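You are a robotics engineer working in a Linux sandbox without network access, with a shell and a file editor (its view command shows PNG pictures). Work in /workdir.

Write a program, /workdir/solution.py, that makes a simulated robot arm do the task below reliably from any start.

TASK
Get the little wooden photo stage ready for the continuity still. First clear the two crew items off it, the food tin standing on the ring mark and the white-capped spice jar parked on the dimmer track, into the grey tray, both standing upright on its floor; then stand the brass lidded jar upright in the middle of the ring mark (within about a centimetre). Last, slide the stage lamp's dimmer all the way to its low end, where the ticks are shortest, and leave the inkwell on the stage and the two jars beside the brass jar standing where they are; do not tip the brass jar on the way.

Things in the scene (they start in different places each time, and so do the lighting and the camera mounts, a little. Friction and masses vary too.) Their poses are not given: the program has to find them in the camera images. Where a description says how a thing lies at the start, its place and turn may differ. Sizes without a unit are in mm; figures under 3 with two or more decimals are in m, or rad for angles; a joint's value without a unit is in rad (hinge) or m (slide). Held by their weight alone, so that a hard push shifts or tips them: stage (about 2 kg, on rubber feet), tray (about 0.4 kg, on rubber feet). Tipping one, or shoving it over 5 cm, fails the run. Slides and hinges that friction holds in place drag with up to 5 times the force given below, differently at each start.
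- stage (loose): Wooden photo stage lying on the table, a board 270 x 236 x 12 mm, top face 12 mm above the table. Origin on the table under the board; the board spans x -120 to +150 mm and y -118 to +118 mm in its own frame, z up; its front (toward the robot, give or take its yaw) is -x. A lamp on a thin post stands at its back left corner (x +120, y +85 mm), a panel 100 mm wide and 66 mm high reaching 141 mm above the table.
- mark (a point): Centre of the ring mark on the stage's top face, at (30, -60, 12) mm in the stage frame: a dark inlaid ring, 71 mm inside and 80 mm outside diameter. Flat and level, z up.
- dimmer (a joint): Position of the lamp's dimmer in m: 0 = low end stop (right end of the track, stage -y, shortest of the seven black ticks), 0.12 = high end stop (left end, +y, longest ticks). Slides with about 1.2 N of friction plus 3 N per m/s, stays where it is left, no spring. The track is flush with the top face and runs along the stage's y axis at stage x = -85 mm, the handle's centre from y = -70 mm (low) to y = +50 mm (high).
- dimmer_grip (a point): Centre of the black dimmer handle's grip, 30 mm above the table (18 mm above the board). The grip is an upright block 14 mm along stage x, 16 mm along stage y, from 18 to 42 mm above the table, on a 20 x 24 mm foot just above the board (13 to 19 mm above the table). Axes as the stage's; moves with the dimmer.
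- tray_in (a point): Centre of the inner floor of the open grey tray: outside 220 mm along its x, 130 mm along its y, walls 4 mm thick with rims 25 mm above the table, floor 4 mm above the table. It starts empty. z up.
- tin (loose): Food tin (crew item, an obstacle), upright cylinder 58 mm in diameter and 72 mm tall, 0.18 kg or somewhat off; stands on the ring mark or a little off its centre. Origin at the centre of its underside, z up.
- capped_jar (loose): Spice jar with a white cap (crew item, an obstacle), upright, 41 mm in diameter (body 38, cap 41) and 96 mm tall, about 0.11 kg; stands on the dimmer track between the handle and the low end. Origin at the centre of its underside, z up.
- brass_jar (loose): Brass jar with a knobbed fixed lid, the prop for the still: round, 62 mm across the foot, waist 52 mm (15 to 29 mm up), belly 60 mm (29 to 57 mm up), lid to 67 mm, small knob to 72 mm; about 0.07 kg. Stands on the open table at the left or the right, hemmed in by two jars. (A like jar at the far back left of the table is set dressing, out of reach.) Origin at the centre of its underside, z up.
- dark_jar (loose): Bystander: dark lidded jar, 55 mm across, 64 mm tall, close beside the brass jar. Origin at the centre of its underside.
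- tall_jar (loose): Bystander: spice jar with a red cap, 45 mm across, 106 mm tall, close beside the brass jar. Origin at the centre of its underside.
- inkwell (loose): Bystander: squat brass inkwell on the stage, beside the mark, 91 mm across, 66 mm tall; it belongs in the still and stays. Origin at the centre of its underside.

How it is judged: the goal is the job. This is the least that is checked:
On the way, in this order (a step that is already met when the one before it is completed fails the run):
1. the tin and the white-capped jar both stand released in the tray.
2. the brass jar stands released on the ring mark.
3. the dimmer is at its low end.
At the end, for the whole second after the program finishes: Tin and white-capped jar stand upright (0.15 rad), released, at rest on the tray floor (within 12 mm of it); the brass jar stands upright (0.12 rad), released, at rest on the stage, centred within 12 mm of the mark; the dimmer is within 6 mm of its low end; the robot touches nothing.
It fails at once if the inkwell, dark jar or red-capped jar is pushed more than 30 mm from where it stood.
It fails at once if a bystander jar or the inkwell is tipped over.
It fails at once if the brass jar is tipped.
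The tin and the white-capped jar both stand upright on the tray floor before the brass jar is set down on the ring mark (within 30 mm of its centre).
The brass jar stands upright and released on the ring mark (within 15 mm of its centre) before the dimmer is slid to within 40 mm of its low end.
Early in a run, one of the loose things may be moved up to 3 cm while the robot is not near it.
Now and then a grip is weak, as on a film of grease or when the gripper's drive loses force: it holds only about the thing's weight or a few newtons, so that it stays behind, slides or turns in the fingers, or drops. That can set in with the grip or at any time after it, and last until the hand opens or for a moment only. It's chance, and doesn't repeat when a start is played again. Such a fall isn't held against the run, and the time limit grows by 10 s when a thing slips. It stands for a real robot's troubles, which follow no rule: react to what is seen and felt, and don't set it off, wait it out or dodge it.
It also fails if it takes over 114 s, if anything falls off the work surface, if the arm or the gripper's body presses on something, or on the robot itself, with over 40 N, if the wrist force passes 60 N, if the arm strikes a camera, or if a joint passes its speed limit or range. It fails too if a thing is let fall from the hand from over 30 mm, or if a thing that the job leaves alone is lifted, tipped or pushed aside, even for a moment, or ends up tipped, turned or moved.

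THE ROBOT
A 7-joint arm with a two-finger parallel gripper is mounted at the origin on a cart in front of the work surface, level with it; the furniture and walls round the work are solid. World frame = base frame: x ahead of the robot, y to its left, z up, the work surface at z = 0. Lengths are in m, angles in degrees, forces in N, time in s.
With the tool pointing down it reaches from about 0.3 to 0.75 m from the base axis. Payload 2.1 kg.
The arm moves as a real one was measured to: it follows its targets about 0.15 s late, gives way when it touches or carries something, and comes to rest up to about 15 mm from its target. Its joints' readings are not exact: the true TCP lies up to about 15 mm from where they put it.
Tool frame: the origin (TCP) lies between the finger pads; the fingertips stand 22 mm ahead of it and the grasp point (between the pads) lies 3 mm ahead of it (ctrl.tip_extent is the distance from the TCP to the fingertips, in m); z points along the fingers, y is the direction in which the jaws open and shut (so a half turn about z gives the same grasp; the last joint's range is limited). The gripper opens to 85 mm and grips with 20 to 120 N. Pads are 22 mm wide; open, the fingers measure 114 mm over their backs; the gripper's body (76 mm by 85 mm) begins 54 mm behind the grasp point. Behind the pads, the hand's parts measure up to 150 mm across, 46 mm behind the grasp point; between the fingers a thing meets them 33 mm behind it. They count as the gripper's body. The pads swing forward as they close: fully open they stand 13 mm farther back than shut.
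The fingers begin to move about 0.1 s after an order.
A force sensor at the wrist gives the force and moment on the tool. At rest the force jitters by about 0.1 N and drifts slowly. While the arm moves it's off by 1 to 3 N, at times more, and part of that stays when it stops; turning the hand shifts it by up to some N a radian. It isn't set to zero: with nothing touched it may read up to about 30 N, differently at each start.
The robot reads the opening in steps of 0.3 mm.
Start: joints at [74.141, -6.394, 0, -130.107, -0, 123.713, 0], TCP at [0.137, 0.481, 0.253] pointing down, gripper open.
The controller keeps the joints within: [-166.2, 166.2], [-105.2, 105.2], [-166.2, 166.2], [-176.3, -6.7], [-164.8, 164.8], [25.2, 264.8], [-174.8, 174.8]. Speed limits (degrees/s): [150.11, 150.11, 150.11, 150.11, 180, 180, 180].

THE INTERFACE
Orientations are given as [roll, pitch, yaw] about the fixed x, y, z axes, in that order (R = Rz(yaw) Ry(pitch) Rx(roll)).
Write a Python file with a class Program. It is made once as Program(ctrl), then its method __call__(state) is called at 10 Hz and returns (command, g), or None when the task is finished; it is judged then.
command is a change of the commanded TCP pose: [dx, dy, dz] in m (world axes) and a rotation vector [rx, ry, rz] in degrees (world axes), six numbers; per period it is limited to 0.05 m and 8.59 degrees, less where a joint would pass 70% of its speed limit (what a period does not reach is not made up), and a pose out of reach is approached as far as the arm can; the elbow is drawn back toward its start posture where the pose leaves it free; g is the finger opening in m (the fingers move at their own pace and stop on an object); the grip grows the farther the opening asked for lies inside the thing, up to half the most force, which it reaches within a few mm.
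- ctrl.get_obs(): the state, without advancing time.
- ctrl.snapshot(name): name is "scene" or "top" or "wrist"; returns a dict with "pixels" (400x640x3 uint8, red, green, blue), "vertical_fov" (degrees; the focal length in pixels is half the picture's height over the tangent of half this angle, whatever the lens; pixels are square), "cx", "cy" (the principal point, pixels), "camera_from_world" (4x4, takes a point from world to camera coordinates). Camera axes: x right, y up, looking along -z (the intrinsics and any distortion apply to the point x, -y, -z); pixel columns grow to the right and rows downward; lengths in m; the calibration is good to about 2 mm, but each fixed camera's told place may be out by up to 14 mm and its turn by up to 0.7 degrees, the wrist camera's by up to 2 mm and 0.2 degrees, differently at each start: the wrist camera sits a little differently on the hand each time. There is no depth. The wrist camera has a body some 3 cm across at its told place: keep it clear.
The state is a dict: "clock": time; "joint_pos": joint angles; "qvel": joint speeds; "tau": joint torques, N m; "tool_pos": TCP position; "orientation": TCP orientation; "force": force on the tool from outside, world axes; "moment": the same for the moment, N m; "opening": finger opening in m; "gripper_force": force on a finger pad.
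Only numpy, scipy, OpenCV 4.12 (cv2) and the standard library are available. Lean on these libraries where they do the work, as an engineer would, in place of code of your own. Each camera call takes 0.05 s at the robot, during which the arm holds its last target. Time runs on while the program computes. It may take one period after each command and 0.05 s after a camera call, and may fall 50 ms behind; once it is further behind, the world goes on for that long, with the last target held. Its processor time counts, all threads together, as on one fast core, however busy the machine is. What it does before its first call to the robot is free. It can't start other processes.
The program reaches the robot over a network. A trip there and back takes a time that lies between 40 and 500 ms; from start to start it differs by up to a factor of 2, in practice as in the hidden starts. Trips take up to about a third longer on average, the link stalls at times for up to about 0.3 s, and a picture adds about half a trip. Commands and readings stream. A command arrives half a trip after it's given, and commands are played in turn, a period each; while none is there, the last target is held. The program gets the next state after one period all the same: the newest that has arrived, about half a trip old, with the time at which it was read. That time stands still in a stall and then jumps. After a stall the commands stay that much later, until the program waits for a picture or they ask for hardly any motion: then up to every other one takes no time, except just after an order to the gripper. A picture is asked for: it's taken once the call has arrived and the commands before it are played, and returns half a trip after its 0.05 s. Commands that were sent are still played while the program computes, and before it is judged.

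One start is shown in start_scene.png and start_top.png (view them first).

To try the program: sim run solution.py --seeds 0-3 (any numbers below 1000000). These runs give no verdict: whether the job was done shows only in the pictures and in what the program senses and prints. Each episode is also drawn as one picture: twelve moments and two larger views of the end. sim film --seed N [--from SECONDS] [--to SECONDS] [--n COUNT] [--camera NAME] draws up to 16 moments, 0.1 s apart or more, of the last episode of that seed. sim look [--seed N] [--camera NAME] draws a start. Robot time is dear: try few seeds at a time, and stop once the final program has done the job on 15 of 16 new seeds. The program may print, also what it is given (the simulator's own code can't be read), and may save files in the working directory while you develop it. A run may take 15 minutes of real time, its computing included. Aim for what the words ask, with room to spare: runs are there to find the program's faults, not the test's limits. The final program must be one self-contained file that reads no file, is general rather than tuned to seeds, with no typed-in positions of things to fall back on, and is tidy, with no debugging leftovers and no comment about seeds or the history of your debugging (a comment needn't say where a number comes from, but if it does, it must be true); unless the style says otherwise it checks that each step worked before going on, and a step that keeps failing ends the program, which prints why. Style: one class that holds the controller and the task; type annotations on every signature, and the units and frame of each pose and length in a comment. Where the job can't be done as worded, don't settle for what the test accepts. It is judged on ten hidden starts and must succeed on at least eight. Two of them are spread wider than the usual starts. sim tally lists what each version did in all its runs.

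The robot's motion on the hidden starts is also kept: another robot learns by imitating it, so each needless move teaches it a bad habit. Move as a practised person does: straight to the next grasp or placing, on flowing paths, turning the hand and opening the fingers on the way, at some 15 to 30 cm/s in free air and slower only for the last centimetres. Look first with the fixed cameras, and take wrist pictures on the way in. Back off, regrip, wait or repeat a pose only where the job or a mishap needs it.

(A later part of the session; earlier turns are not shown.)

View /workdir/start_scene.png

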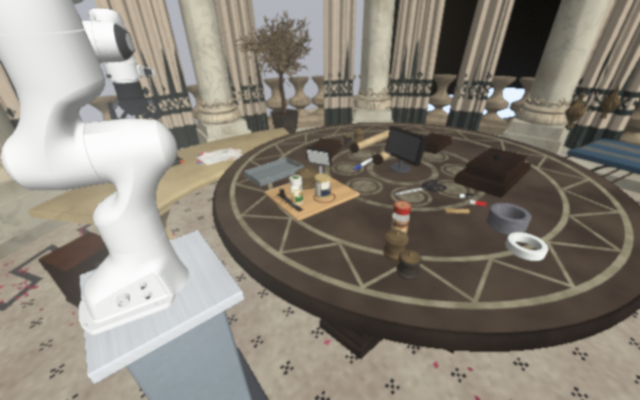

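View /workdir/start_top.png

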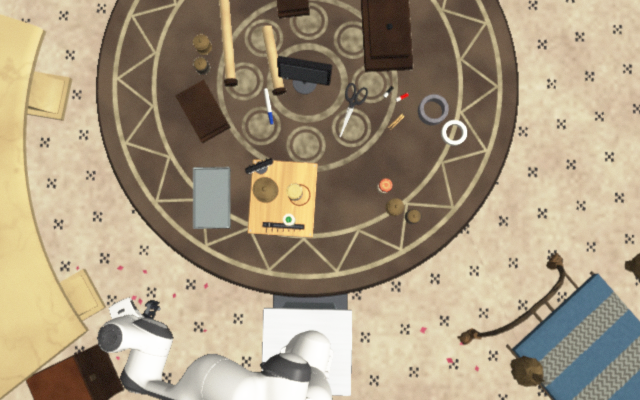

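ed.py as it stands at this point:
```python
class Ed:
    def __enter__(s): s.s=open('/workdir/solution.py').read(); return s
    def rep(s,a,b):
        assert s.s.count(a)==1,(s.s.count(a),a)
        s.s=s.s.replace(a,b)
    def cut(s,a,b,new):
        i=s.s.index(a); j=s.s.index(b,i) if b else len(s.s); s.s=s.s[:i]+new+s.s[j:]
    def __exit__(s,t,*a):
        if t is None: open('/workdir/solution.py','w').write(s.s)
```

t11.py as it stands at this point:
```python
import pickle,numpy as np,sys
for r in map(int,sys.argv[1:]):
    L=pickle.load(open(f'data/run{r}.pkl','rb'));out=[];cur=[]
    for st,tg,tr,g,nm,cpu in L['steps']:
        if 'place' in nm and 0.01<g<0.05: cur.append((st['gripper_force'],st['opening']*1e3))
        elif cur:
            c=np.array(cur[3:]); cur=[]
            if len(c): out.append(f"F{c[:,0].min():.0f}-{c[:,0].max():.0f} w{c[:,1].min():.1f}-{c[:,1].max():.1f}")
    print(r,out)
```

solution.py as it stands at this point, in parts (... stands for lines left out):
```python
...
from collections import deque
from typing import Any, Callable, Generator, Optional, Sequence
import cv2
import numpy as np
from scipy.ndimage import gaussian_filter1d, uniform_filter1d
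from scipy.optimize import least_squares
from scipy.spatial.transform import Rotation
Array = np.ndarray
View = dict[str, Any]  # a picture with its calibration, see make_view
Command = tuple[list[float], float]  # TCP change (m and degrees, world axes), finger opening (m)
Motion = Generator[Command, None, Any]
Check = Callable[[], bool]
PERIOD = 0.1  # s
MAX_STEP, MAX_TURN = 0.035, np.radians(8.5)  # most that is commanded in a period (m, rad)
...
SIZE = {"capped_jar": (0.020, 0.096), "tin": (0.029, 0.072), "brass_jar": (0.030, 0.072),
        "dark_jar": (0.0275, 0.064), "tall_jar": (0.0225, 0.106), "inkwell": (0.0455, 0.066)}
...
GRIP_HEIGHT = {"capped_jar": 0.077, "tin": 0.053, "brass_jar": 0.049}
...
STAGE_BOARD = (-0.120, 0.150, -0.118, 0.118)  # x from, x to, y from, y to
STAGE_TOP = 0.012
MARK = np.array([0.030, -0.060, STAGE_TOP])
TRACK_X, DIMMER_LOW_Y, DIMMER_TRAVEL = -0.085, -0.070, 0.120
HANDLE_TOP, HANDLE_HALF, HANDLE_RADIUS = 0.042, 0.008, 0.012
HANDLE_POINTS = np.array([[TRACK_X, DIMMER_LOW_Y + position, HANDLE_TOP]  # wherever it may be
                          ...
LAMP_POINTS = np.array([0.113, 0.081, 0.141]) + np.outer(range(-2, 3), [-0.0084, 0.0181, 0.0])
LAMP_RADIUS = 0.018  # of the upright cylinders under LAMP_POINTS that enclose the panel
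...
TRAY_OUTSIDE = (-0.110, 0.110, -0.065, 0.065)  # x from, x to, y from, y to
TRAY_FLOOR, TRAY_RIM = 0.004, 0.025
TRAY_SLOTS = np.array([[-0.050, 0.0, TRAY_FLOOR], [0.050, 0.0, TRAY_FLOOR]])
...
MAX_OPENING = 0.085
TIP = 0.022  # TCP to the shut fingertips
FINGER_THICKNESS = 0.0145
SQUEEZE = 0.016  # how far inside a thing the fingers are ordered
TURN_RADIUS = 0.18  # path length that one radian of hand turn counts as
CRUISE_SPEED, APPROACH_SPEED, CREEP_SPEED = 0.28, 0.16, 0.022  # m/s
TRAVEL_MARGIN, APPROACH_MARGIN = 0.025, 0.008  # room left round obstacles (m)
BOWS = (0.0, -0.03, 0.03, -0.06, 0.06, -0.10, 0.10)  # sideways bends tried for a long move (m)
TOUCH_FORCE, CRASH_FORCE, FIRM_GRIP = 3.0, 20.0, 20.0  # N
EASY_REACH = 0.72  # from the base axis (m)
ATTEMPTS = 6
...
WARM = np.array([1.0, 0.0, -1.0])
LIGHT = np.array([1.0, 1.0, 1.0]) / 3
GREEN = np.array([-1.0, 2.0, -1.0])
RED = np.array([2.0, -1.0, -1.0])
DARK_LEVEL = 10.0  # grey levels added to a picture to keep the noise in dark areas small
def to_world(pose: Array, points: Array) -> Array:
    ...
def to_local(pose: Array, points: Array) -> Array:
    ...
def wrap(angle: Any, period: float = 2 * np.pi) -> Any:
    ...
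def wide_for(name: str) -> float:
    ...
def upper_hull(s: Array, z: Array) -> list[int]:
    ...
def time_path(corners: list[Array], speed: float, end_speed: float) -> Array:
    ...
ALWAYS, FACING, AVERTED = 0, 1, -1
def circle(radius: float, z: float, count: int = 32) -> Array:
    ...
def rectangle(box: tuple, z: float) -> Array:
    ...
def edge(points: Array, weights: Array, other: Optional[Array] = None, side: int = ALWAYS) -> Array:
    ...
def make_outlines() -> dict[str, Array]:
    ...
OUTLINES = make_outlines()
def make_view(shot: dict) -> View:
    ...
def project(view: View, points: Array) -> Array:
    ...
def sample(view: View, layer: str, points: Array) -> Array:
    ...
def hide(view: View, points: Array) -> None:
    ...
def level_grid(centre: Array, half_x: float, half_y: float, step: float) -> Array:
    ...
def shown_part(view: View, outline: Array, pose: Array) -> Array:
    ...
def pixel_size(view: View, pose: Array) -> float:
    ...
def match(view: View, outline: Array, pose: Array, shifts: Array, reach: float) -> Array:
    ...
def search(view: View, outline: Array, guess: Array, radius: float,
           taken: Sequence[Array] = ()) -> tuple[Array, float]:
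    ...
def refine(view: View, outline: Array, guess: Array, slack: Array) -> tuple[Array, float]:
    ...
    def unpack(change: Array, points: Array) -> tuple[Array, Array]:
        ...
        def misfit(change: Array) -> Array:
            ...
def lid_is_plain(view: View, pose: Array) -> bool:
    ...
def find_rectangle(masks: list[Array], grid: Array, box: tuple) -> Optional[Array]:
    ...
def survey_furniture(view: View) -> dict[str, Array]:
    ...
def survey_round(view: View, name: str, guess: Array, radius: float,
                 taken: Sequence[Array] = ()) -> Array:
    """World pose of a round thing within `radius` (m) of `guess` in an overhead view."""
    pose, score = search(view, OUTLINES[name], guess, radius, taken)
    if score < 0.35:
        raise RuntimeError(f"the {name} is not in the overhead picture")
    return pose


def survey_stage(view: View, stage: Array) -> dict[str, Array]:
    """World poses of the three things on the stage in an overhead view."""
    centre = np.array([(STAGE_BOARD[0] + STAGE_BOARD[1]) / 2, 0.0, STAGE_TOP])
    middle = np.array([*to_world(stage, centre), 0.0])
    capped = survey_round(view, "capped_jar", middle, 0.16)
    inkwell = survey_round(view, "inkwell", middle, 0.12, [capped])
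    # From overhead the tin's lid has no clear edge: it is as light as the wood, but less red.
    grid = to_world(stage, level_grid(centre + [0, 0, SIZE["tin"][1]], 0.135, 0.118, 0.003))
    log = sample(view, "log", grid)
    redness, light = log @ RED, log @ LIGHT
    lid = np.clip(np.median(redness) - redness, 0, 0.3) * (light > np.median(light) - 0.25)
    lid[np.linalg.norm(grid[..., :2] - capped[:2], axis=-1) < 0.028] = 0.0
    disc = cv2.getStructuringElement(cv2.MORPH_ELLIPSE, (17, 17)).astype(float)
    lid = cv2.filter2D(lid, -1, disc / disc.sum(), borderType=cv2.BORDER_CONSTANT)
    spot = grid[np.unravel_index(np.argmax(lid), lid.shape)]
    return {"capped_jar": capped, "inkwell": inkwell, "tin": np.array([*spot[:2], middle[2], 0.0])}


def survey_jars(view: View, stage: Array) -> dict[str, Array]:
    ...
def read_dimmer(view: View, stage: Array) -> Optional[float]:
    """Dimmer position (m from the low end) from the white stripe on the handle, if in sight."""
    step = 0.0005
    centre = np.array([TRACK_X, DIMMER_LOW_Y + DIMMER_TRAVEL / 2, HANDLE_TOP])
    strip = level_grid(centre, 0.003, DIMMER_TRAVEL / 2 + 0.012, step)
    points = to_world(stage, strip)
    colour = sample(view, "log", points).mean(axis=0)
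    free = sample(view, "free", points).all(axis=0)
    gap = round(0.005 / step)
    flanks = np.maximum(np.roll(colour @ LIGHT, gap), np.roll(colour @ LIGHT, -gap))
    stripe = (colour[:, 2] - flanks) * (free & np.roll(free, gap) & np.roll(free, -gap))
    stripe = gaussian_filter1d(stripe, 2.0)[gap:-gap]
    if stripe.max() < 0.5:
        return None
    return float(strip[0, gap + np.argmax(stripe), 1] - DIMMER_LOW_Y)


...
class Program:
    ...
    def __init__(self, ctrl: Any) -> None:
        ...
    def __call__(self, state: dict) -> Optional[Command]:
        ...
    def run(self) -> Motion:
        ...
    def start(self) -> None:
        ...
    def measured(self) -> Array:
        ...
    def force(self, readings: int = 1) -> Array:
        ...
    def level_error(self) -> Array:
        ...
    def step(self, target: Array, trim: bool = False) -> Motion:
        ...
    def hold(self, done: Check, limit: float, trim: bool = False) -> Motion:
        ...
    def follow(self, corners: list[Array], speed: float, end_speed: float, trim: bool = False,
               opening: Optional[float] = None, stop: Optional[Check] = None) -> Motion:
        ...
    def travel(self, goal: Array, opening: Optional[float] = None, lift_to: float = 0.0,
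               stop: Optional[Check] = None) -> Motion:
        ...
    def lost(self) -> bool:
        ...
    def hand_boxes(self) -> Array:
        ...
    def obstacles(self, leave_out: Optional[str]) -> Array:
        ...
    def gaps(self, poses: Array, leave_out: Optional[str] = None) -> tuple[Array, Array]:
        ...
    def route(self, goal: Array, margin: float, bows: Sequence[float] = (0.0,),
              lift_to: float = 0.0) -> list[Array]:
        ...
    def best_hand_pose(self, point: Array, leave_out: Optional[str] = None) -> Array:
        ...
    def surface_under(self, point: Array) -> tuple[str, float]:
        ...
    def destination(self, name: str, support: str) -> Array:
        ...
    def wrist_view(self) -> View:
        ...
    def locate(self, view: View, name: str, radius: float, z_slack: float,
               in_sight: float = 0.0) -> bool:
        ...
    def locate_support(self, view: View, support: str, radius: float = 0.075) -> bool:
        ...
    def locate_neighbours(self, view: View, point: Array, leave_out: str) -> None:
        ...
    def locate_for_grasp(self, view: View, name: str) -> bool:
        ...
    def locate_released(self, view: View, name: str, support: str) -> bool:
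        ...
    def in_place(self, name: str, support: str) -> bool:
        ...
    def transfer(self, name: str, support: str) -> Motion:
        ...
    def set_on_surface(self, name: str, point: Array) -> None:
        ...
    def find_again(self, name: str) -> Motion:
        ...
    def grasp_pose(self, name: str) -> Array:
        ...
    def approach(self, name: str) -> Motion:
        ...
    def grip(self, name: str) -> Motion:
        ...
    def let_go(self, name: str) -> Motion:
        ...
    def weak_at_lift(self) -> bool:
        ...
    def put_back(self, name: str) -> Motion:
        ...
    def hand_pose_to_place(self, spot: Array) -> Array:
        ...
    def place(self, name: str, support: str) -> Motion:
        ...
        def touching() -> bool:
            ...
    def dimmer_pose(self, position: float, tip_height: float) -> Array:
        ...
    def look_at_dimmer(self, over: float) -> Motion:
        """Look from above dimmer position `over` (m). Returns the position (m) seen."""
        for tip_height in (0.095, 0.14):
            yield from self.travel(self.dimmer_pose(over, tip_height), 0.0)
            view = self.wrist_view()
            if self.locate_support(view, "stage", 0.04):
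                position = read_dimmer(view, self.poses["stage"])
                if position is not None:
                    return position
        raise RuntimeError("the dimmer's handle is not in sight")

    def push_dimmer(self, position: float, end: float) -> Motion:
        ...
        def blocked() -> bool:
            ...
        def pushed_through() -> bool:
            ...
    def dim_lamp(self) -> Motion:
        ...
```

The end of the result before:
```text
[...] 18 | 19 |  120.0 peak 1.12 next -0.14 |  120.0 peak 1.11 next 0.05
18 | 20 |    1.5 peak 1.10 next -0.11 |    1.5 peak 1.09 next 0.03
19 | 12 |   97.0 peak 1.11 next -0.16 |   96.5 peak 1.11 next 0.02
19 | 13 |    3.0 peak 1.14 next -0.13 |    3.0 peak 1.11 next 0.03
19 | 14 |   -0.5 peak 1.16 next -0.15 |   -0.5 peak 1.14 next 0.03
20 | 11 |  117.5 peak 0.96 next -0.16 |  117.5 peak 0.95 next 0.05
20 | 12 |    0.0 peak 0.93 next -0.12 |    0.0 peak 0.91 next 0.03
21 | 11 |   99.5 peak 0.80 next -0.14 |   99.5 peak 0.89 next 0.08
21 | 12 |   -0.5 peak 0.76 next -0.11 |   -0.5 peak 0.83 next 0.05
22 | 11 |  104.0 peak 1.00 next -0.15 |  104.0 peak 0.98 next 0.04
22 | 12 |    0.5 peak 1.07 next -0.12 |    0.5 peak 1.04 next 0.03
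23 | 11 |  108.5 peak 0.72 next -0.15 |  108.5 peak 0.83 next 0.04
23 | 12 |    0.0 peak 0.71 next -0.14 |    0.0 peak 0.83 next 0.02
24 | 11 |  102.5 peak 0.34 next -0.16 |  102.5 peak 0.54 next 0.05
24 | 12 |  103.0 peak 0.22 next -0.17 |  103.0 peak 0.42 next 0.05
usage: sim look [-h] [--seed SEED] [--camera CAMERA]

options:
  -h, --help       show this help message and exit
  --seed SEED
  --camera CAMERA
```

```bash
cd /workdir && python3 - <<'E'
from ed import Ed
with Ed() as e:
    e.rep('''    colour = sample(view, "log", points).mean(axis=0)
''','''    blue = sample(view, "log", points)[..., 2].mean(axis=0)
''')
    e.rep('''    flanks = np.maximum(np.roll(colour @ LIGHT, gap), np.roll(colour @ LIGHT, -gap))
    stripe = (colour[:, 2] - flanks) *''','''    flanks = np.maximum(np.roll(blue, gap), np.roll(blue, -gap))
    stripe = (blue - flanks) *''')
    e.rep("if stripe.max() < 0.5:","if stripe.max() < 0.18:")
    e.rep('''        for tip_height in (0.095, 0.14):
            yield from self.travel(self.dimmer_pose(over, tip_height), 0.0)
''','''        for viewpoint in ((over, 0.095), (DIMMER_TRAVEL / 2, 0.14)):
            yield from self.travel(self.dimmer_pose(*viewpoint), 0.0)
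''')
import pickle,cv2,numpy as np
ims=[];ws=[]
for r in [3,4,6,7,8,9,13,14,15,16,18,19,20,21,22,23,24,10,11,12]:
    L=pickle.load(open(f'data/run{r}.pkl','rb'))
    im=L['shots'][1][1]['pixels'][:,:,::-1][20:340,100:540].copy(); cv2.putText(im,str(r),(5,20),0,.6,(0,255,255),2); ims.append(im)
cv2.imwrite('m.png',np.vstack([np.hstack(ims[i:i+4]) for i in range(0,20,4)]))
E
cat t_top.py; cat replay.py | head -40
```

View /workdir/m.png

```text
import pickle,cv2,numpy as np,time,glob
import solution as S
log,sn=pickle.load(open('data/probe0.pkl','rb'))
top=sn[0][1]; out=[]
osearch=S.search; sc=[]
def search(*a):
    r=osearch(*a); sc.append(round(r[1],2)); return r
S.search=search
class C:
    def snapshot(s,n): return s.d
    def get_obs(s): return log[0][0]
for i in range(48):
    c=C(); c.d=dict(top,pixels=cv2.imread(f'tops/{i}.png')[...,::-1].copy())
    p=S.Program(c); p.state=log[0][0]; sc.clear(); t=time.process_time()
    try: p.start()
    except RuntimeError as e: print(i,e)
    print(i,round(time.process_time()-t,3),sc,[np.round(np.linalg.norm((p.poses['brass_jar']-p.poses[k])[:2]),3) for k in('dark_jar','tall_jar')] if 'brass_jar' in p.poses else '')
    v=S.make_view(c.d); im=cv2.resize(c.d['pixels'][...,::-1],None,fx=2,fy=2)
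    for k,(n,q) in enumerate(p.poses.items()):
        col={'brass_jar':(0,255,255),'dark_jar':(255,0,255)}.get(n,(255,0,0) if n=='tin' else (0,255,0))
        for u in S.project(v,S.to_world(q,S.shown_part(v,S.OUTLINES[n],q)[:,:3])): cv2.circle(im,(int(u[0]*2+1),int(u[1]*2+1)),1,col,-1)
    out.append(cv2.resize(im[240:560,280:960],(480,226),interpolation=cv2.INTER_AREA))
cv2.imwrite('m.png',np.vstack([np.hstack(out[i*4:i*4+4]) for i in range(6)]))
cv2.imwrite('m2.png',np.vstack([np.hstack(out[i*4:i*4+4]) for i in range(6,12)]))
# re-run release checks on logged pictures
import pickle,cv2,numpy as np,sys
import solution as S
np.set_printoptions(precision=1,suppress=True,linewidth=200)
class C:
    def snapshot(s,n): return s.d
    def get_obs(s): return s.st
for run,i in ((3,12),(4,10),(5,10),(5,11),(5,13),(5,14),(5,16)):
    L=pickle.load(open(f'data/run{run}.pkl','rb'));n,d,st,poses,held,at=L['shots'][i]
    c=C();c.d=d;c.st=st;p=S.Program(c);p.tool_from_camera=L['mount'];p.poses=poses;p.aligned=True
    v=p.wrist_view();ok=p.stands_in_place(v,'brass_jar','stage')
    g,sc=S.search(v,S.OUTLINES['brass_jar on wood'],p.poses['brass_jar'],.02)
    print(run,i,ok,(S.to_local(p.poses['stage'],p.poses['brass_jar'][:3])-S.MARK)*1e3,sc,S.refine(v,S.OUTLINES['brass_jar on wood'],g,np.array([.02,.02,.003,0,0,0]))[1])
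```

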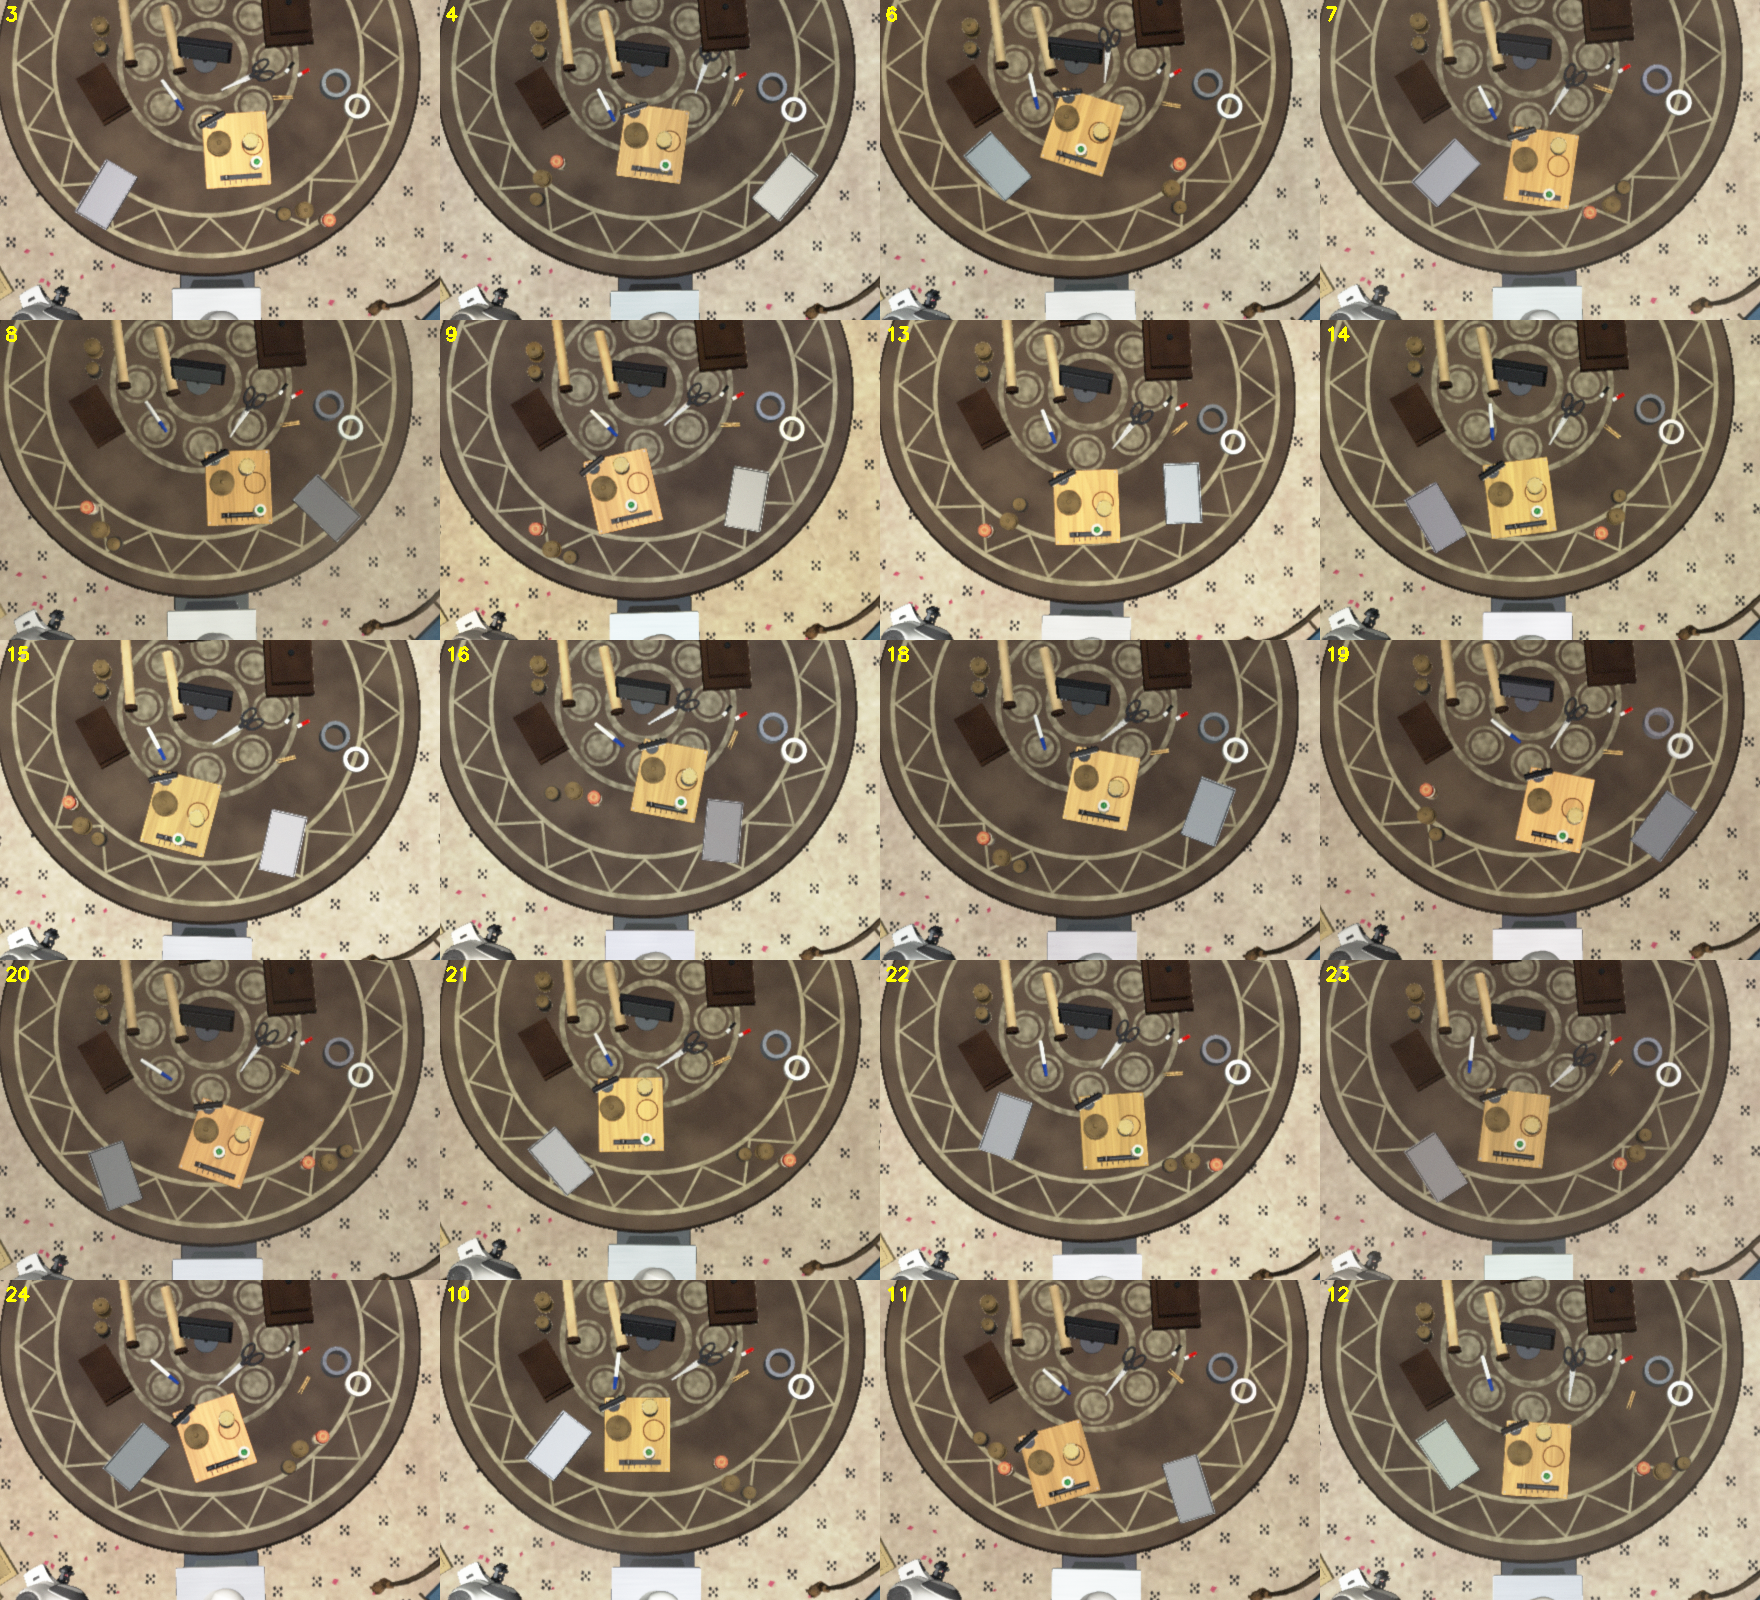

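```bash
cd /workdir && cat > t14.py <<'E'
import pickle,cv2,numpy as np,sys,collections
import solution as S
rng=np.random.default_rng(0)
def smear(px,c,a=.55,sg=40):
    y,x=np.mgrid[:400,:640]; al=(a*np.exp(-((x-c[0])**2+(y-c[1])**2)/2/sg**2))[...,None]
    f=px.astype(np.float32); return np.clip((1-al)*f+al*cv2.GaussianBlur(f,(0,0),20),0,255).astype(np.uint8)
class C:
    def snapshot(s,n): return s.d
    def get_obs(s): return s.st
stat=collections.defaultdict(lambda:[0,0,0,0.])
for r in [4,6,7,8,9,13,14,15,16,18,19,20,21,22,23,24]:
    L=pickle.load(open(f'data/run{r}.pkl','rb'))
    # top
    d=L['shots'][1][1]
    def top(px):
        v=S.make_view(dict(d,pixels=px)); p=S.survey_furniture(v); p.update(S.survey_stage(v,p['stage'])); p.update(S.survey_jars(v,p['stage'])); return v,p
    v,ref=top(d['pixels'])
    for k in ('stage','tray','brass_jar'):
      for t in range(3):
        c=S.project(v,ref[k][None,:3])[0]+rng.normal(0,15,2); s=stat['top '+k]; s[0]+=1
        try:
            p=top(smear(d['pixels'],c))[1]; e={n:np.linalg.norm((p[n]-ref[n])[:2]) for n in p}; w=max(e,key=e.get)
            if e[w]>.02: s[2]+=1; print(r,'top wrong',w,round(e[w],3))
        except RuntimeError as x: s[1]+=1; print(r,x)
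    for i,(n,d,st,poses,held,at) in enumerate(L['shots']):
        if i<2: continue
        names=[e[2] for e in L['ev'] if e[1]==i and e[0]=='refine']
        if not names: continue
        def go(px):
            c=C();c.d=dict(d,pixels=px);c.st=st;p=S.Program(c);p.tool_from_camera=L['mount'];p.poses={k:q.copy() for k,q in poses.items()};p.aligned=i>2;p.held=held;p.held_at=at
            v=p.wrist_view()
            if held: k='stage' if held=='brass_jar' else 'tray'; return 'support '+k,p.locate_support(v,k),p.poses[k],v
            if st['opening']<.01:
                ok=p.locate_support(v,'stage',.04); q=S.read_dimmer(v,p.poses['stage']); return 'dimmer',ok and q is not None,np.array([*S.to_world(p.poses['stage'],np.array([S.TRACK_X,S.DIMMER_LOW_Y+(q or 0),.04])),0]),v
            k=[x.split()[0] for x in names if x.split()[0] in S.GRIP_HEIGHT][0]
            if st['tool_pos'][2]<.105: return 'release '+k,p.locate_released(v,k,'stage' if k=='brass_jar' else 'tray'),p.poses[k],v
            return 'grasp '+k,p.locate_for_grasp(v,k),p.poses[k],v
        try: kind,ok,ref,v=go(d['pixels'])
        except IndexError: continue
        if not ok: print(r,i,kind,'fails clean'); continue
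        for t in range(4):
            h=S.SIZE.get(kind.split()[-1],(0,0))[1]
            c=S.project(v,ref[None,:3]+[0,0,h*.8])[0]+rng.normal(0,30,2)
            _,ok,p,_=go(smear(d['pixels'],c)); s=stat[kind]; s[0]+=1
            if not ok: s[1]+=1
            else:
                e=np.linalg.norm((p-ref)[:2]); s[2]+=e>.004; s[3]=max(s[3],round(e*1e3,1))
for k,s in stat.items(): print(k,'n/missed/wrong/max mm',s)
E
python3 t14.py
```

```text
4 top wrong tin 0.128
4 top wrong tin 0.128
4 top wrong tin 0.128
6 top wrong tin 0.118
6 top wrong tin 0.118
6 top wrong tin 0.118
7 the brass_jar is not in the overhead picture
9 top wrong tin 0.086
9 the tall_jar is not in the overhead picture
14 the tall_jar is not in the overhead picture
16 top wrong tin 0.114
16 top wrong tin 0.114
16 top wrong tin 0.114
18 top wrong tin 0.134
18 top wrong tin 0.134
18 top wrong tin 0.134
18 the brass_jar is not in the overhead picture
18 the brass_jar is not in the overhead picture
18 4 grasp capped_jar fails clean
18 9 grasp tin fails clean
18 10 grasp tin fails clean
20 the tall_jar is not in the overhead picture
20 the tall_jar is not in the overhead picture
20 the tall_jar is not in the overhead picture
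21 top wrong tin 0.024
21 top wrong tin 0.024
21 top wrong tin 0.024
21 top wrong tin 0.024
21 the tall_jar is not in the overhead picture
22 top wrong tin 0.187
22 top wrong tin 0.185
22 top wrong tin 0.187
22 the brass_jar is not in the overhead picture
22 the brass_jar is not in the overhead picture
23 top wrong tin 0.141
23 top wrong tin 0.141
23 top wrong tin 0.141
23 the tall_jar is not in the overhead picture
24 top wrong tin 0.093
24 top wrong tin 0.097
24 top wrong tin 0.093
24 the tall_jar is not in the overhead picture
24 top wrong tin 0.097
top stage n/missed/wrong/max mm [48, 0, 25, 0.0]
top tray n/missed/wrong/max mm [48, 0, 1, 0.0]
top brass_jar n/missed/wrong/max mm [48, 13, 1, 0.0]
grasp capped_jar n/missed/wrong/max mm [68, 0, np.int64(0), np.float64(0.1)]
support tray n/missed/wrong/max mm [128, 0, np.int64(0), np.float64(0.2)]
release capped_jar n/missed/wrong/max mm [64, 0, np.int64(0), np.float64(0.3)]
grasp tin n/missed/wrong/max mm [72, 0, np.int64(0), np.float64(0.6)]
release tin n/missed/wrong/max mm [64, 0, np.int64(1), np.float64(5.9)]
grasp brass_jar n/missed/wrong/max mm [72, 0, np.int64(0), np.float64(0.2)]
support stage n/missed/wrong/max mm [64, 0, np.int64(0), np.float64(0.3)]
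release brass_jar n/missed/wrong/max mm [64, 0, np.int64(0), np.float64(0.1)]
dimmer n/missed/wrong/max mm [132, 0, np.int64(0), np.float64(0.5)]
```

```bash
cd /workdir && cat > t15.py <<'E'
import pickle,cv2,numpy as np
ims={}
for r in range(25):
    L=pickle.load(open(f'data/run{r}.pkl','rb'))
    for n,d,*_ in L['shots'][:2]:
        if n=='top': ims[f'r{r}']=d['pixels'][...,::-1]
for i in range(120): ims[f't{i}']=cv2.imread(f'tops/{i}.png')
g={k:np.log(cv2.cvtColor(np.ascontiguousarray(v),cv2.COLOR_BGR2GRAY).astype(np.float32)+10) for k,v in ims.items()}
def con(a):
    hp=cv2.GaussianBlur(a,(0,0),1)-cv2.GaussianBlur(a,(0,0),5); return np.log(cv2.GaussianBlur(hp**2,(0,0),22))/2
c={k:con(a) for k,a in g.items()}; med=np.median(list(c.values()),axis=0)
mask=np.ones((400,640),bool); mask[110:290,130:500]=0; mask[:15]=mask[-15:]=0; mask[:,:15]=mask[:,-15:]=0
res=[]
for k in c:
    d=c[k]-med; d-=np.median(d[mask]); d[~mask]=0; res.append((round(float(d.min()),2),k,np.unravel_index(d.argmin(),d.shape)))
res.sort(); print([(a,b) for a,b,_ in res[:30]]); print(np.median([a for a,*_ in res]))
o=[]
for a,k,(y,x) in res[:6]:
    im=ims[k].copy(); cv2.circle(im,(int(x),int(y)),60,(0,255,0),1); cv2.putText(im,k,(5,20),0,.6,(0,255,255),2); o.append(im)
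cv2.imwrite('m.png',np.vstack([np.hstack(o[:3]),np.hstack(o[3:])]))
E
python3 t15.py
```

View /workdir/m.png

```text
[(-0.74, 't79'), (-0.72, 't40'), (-0.71, 't111'), (-0.65, 't117'), (-0.63, 't112'), (-0.61, 't102'), (-0.6, 't86'), (-0.59, 'r8'), (-0.59, 't20'), (-0.58, 'r22'), (-0.58, 't33'), (-0.57, 't14'), (-0.57, 't47'), (-0.56, 'r11'), (-0.56, 't53'), (-0.56, 't98'), (-0.55, 'r24'), (-0.55, 't48'), (-0.53, 't116'), (-0.52, 't107'), (-0.51, 't41'), (-0.5, 't15'), (-0.49, 't105'), (-0.48, 't60'), (-0.47, 't30'), (-0.47, 't44'), (-0.47, 't67'), (-0.47, 't76'), (-0.45, 't4'), (-0.45, 't71')]
-0.33
```

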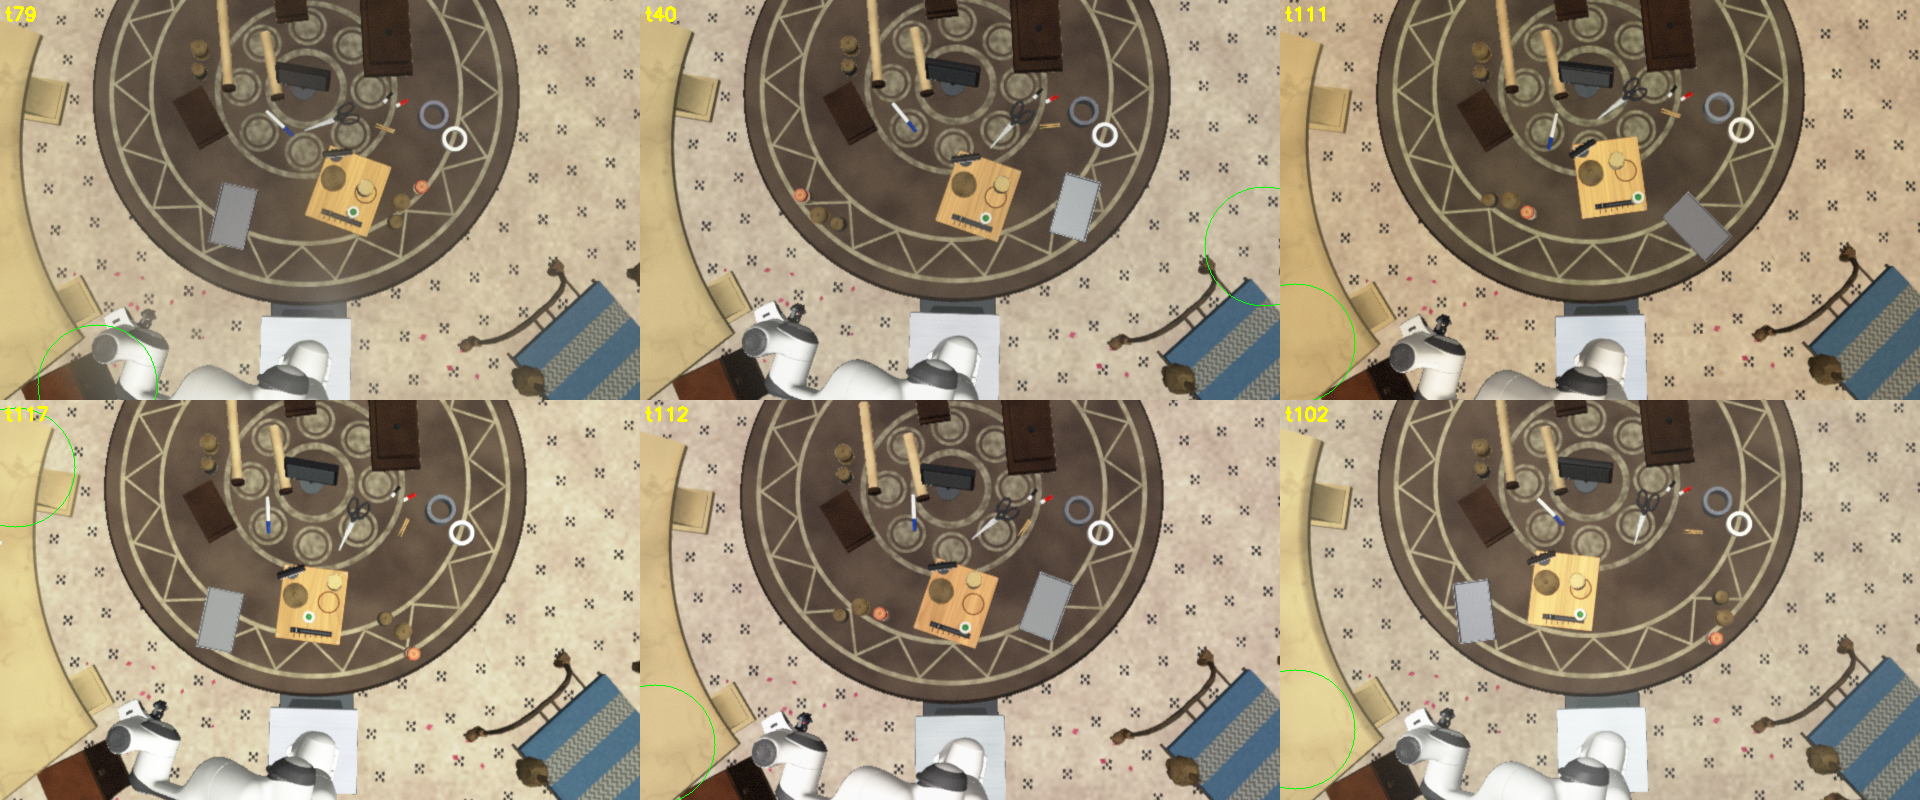

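```bash
cd /workdir && cp solution.py v3.py && python3 - <<'E'
from ed import Ed
with Ed() as e:
    e.rep('''    lid[np.linalg.norm(grid[..., :2] - capped[:2], axis=-1) < 0.028] = 0.0
''','''    for other, radius in ((capped, 0.028), (inkwell, 0.046)):
        lid[np.linalg.norm(grid[..., :2] - other[:2], axis=-1) < radius] = 0.0
''')
    e.rep("    if score < 0.35:\n","    if score < 0.2:\n")
E
sed -e '/for i,(n,d,st,poses,held,at)/,/s\[3\]=max/d' t14.py > t16.py; python3 t16.py
cat > t17.py <<'E'
import pickle,cv2,numpy as np,solution as S,v3
top=pickle.load(open('data/probe0.pkl','rb'))[1][0][1]
def go(M,d):
    v=M.make_view(d); p=M.survey_furniture(v); p.update(M.survey_stage(v,p['stage'])); p.update(M.survey_jars(v,p['stage'])); return p
for i in range(120):
    d=dict(top,pixels=cv2.imread(f'tops/{i}.png')[...,::-1].copy()); a,b=go(S,d),go(v3,d)
    e={k:np.linalg.norm((a[k]-b[k])[:2]) for k in a}; k=max(e,key=e.get)
    if e[k]>.004: print(i,k,e[k])
E
python3 t17.py
```

```text
4 top wrong tin 0.128
4 top wrong tin 0.128
4 top wrong tin 0.128
6 top wrong tin 0.118
6 top wrong tin 0.118
6 top wrong tin 0.118
7 top wrong dark_jar 0.968
9 top wrong tin 0.087
9 top wrong tin 0.086
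16 top wrong tin 0.114
18 top wrong tin 0.134
18 top wrong tin 0.133
18 top wrong tin 0.133
19 the tall_jar is not in the overhead picture
20 the tall_jar is not in the overhead picture
20 the tall_jar is not in the overhead picture
21 top wrong tin 0.027
21 top wrong tin 0.024
21 top wrong tin 0.024
22 top wrong dark_jar 1.042
23 top wrong tin 0.141
23 top wrong tin 0.141
23 top wrong tin 0.141
23 top wrong dark_jar 1.111
23 top wrong dark_jar 1.111
24 top wrong tin 0.097
24 top wrong tin 0.093
24 top wrong tin 0.093
24 top wrong tin 0.097
top stage n/missed/wrong/max mm [48, 0, 21, 0.0]
top tray n/missed/wrong/max mm [48, 0, 0, 0.0]
top brass_jar n/missed/wrong/max mm [48, 3, 5, 0.0]
```

```bash
cd /workdir && sed -i 's/print(r,.top wrong.,w,round(e\[w\],3))/print(r,"wrong",w,(S.to_local(ref["stage"],p[w][:3])*1e3).round(),(S.to_local(ref["stage"],ref[w][:3])*1e3).round())/' t16.py && python3 t16.py | grep tin; cat >> t17.py <<'E'
    q=S.to_local(a['stage'],a['tin'][:3]); print((q[:2]*1e3).round().astype(int).tolist(),end=' ')
E
python3 t17.py
```

```text
4 wrong tin [ 132. -103.   12.] [ 21. -40.  12.]
4 wrong tin [ 132. -103.   12.] [ 21. -40.  12.]
4 wrong tin [ 132. -103.   12.] [ 21. -40.  12.]
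6 wrong tin [ 135. -103.   12.] [ 24. -64.  12.]
6 wrong tin [ 135. -103.   12.] [ 24. -64.  12.]
6 wrong tin [ 135. -103.   12.] [ 24. -64.  12.]
9 wrong tin [144. -94.  12.] [ 99. -19.  12.]
9 wrong tin [141. -94.  12.] [ 99. -19.  12.]
16 wrong tin [144. -67.  12.] [ 30. -64.  12.]
18 wrong tin [141. -85.  12.] [ 12. -49.  12.]
18 wrong tin [141. -82.  12.] [ 12. -49.  12.]
18 wrong tin [141. -82.  12.] [ 12. -49.  12.]
21 wrong tin [132. -55.  12.] [105. -55.  12.]
21 wrong tin [129. -55.  12.] [105. -55.  12.]
21 wrong tin [129. -55.  12.] [105. -55.  12.]
23 wrong tin [144.   5.  12.] [ 21. -64.  12.]
23 wrong tin [144.   5.  12.] [ 21. -64.  12.]
23 wrong tin [144.   5.  12.] [ 21. -64.  12.]
24 wrong tin [144.  -7.  12.] [ 60. -55.  12.]
24 wrong tin [138.  -4.  12.] [ 60. -55.  12.]
24 wrong tin [138.  -4.  12.] [ 60. -55.  12.]
24 wrong tin [144.  -7.  12.] [ 60. -55.  12.]
[24, -43] [39, -67] [12, -61] [33, -49] [72, -46] [21, -40] [21, -40] [15, -49] [96, -19] [42, -52] [6, -76] [-3, -52] [15, -64] [96, -49] [30, -67] [27, -46] [36, -70] [-3, -40] [45, -46] [18, -49] [75, -31] [24, -40] [39, -49] [78, -58] [102, -46] [57, -46] [54, -70] [57, -55] [24, -67] [42, -43] [66, -40] [36, -40] [51, -46] [81, -31] [93, -28] [87, -34] [102, -19] [108, -37] [-27, -25] [0, -58] [75, -61] [3, -70] [15, -37] [96, -25] [69, -46] [63, -34] [54, -37] [102, -25] [93, -25] [12, -67] [39, -58] [45, -67] [81, -67] [39, -58] [30, -61] [-24, -67] [99, -28] [78, -67] [30, -64] [9, -52] [45, -58] [27, -43] [18, -40] [30, -40] [-27, -28] [27, -43] [54, -34] [48, -43] [99, -28] [66, -61] [27, -37] [3, -46] [27, -67] [42, -73] [36, -55] [66, -46] [54, -55] [3, -37] [27, -61] [36, -49] [63, -52] [21, -52] [84, -61] [60, -55] [81, -52] [72, -55] [54, -55] [42, -40] [99, -67] [21, -67] [102, -52] [51, -61] [36, -43] [42, -46] [0, -70] [33, -67] [33, -52] [87, -22] [90, -52] [54, -64] [72, -64] [51, -49] [48, -49] [18, -49] [24, -46] [36, -64] [51, -49] [78, -55] [27, -46] [-6, -76] [42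, -58] [57, -28] [108, -34] [12, -55] [36, -46] [30, -49] [45, -61] [96, -70] [66, -37] [18, -55]
```

```bash
cd /workdir && python3 - <<'E'
from ed import Ed
with Ed() as e:
    e.rep('''    lid = cv2.filter2D(lid, -1, disc / disc.sum(), borderType=cv2.BORDER_CONSTANT)
    spot = grid[np.unravel_index(np.argmax(lid), lid.shape)]
''','''    on_board = np.s_[10:-10, 10:-10]  # centres that leave the whole tin on the board
    lid = cv2.filter2D(lid, -1, disc / disc.sum())[on_board]
    spot = grid[on_board][np.unravel_index(np.argmax(lid), lid.shape)]
''')
    e.rep("    if score < 0.2:\n","    if score < 0.25:\n")
E
python3 t16.py; sed -i '$d' t17.py; python3 t17.py; python3 t14.py | tail -9
```

```text
7 wrong dark_jar [-518.  530.    0.] [ -15. -298.    0.]
19 the tall_jar is not in the overhead picture
20 the tall_jar is not in the overhead picture
20 the tall_jar is not in the overhead picture
22 wrong dark_jar [-381.  819.    0.] [-124. -191.    0.]
23 wrong tin [105.  77.  12.] [ 21. -64.  12.]
23 wrong tin [108.  80.  12.] [ 21. -64.  12.]
23 the brass_jar is not in the overhead picture
23 the brass_jar is not in the overhead picture
top stage n/missed/wrong/max mm [48, 0, 2, 0.0]
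top tray n/missed/wrong/max mm [48, 0, 0, 0.0]
top brass_jar n/missed/wrong/max mm [48, 5, 2, 0.0]
grasp capped_jar n/missed/wrong/max mm [68, 0, np.int64(0), np.float64(0.1)]
support tray n/missed/wrong/max mm [128, 0, np.int64(0), np.float64(0.2)]
release capped_jar n/missed/wrong/max mm [64, 0, np.int64(0), np.float64(0.3)]
grasp tin n/missed/wrong/max mm [72, 0, np.int64(0), np.float64(0.6)]
release tin n/missed/wrong/max mm [64, 0, np.int64(1), np.float64(5.9)]
grasp brass_jar n/missed/wrong/max mm [72, 0, np.int64(0), np.float64(0.2)]
support stage n/missed/wrong/max mm [64, 0, np.int64(0), np.float64(0.3)]
release brass_jar n/missed/wrong/max mm [64, 0, np.int64(0), np.float64(0.1)]
dimmer n/missed/wrong/max mm [132, 0, np.int64(0), np.float64(0.5)]
```

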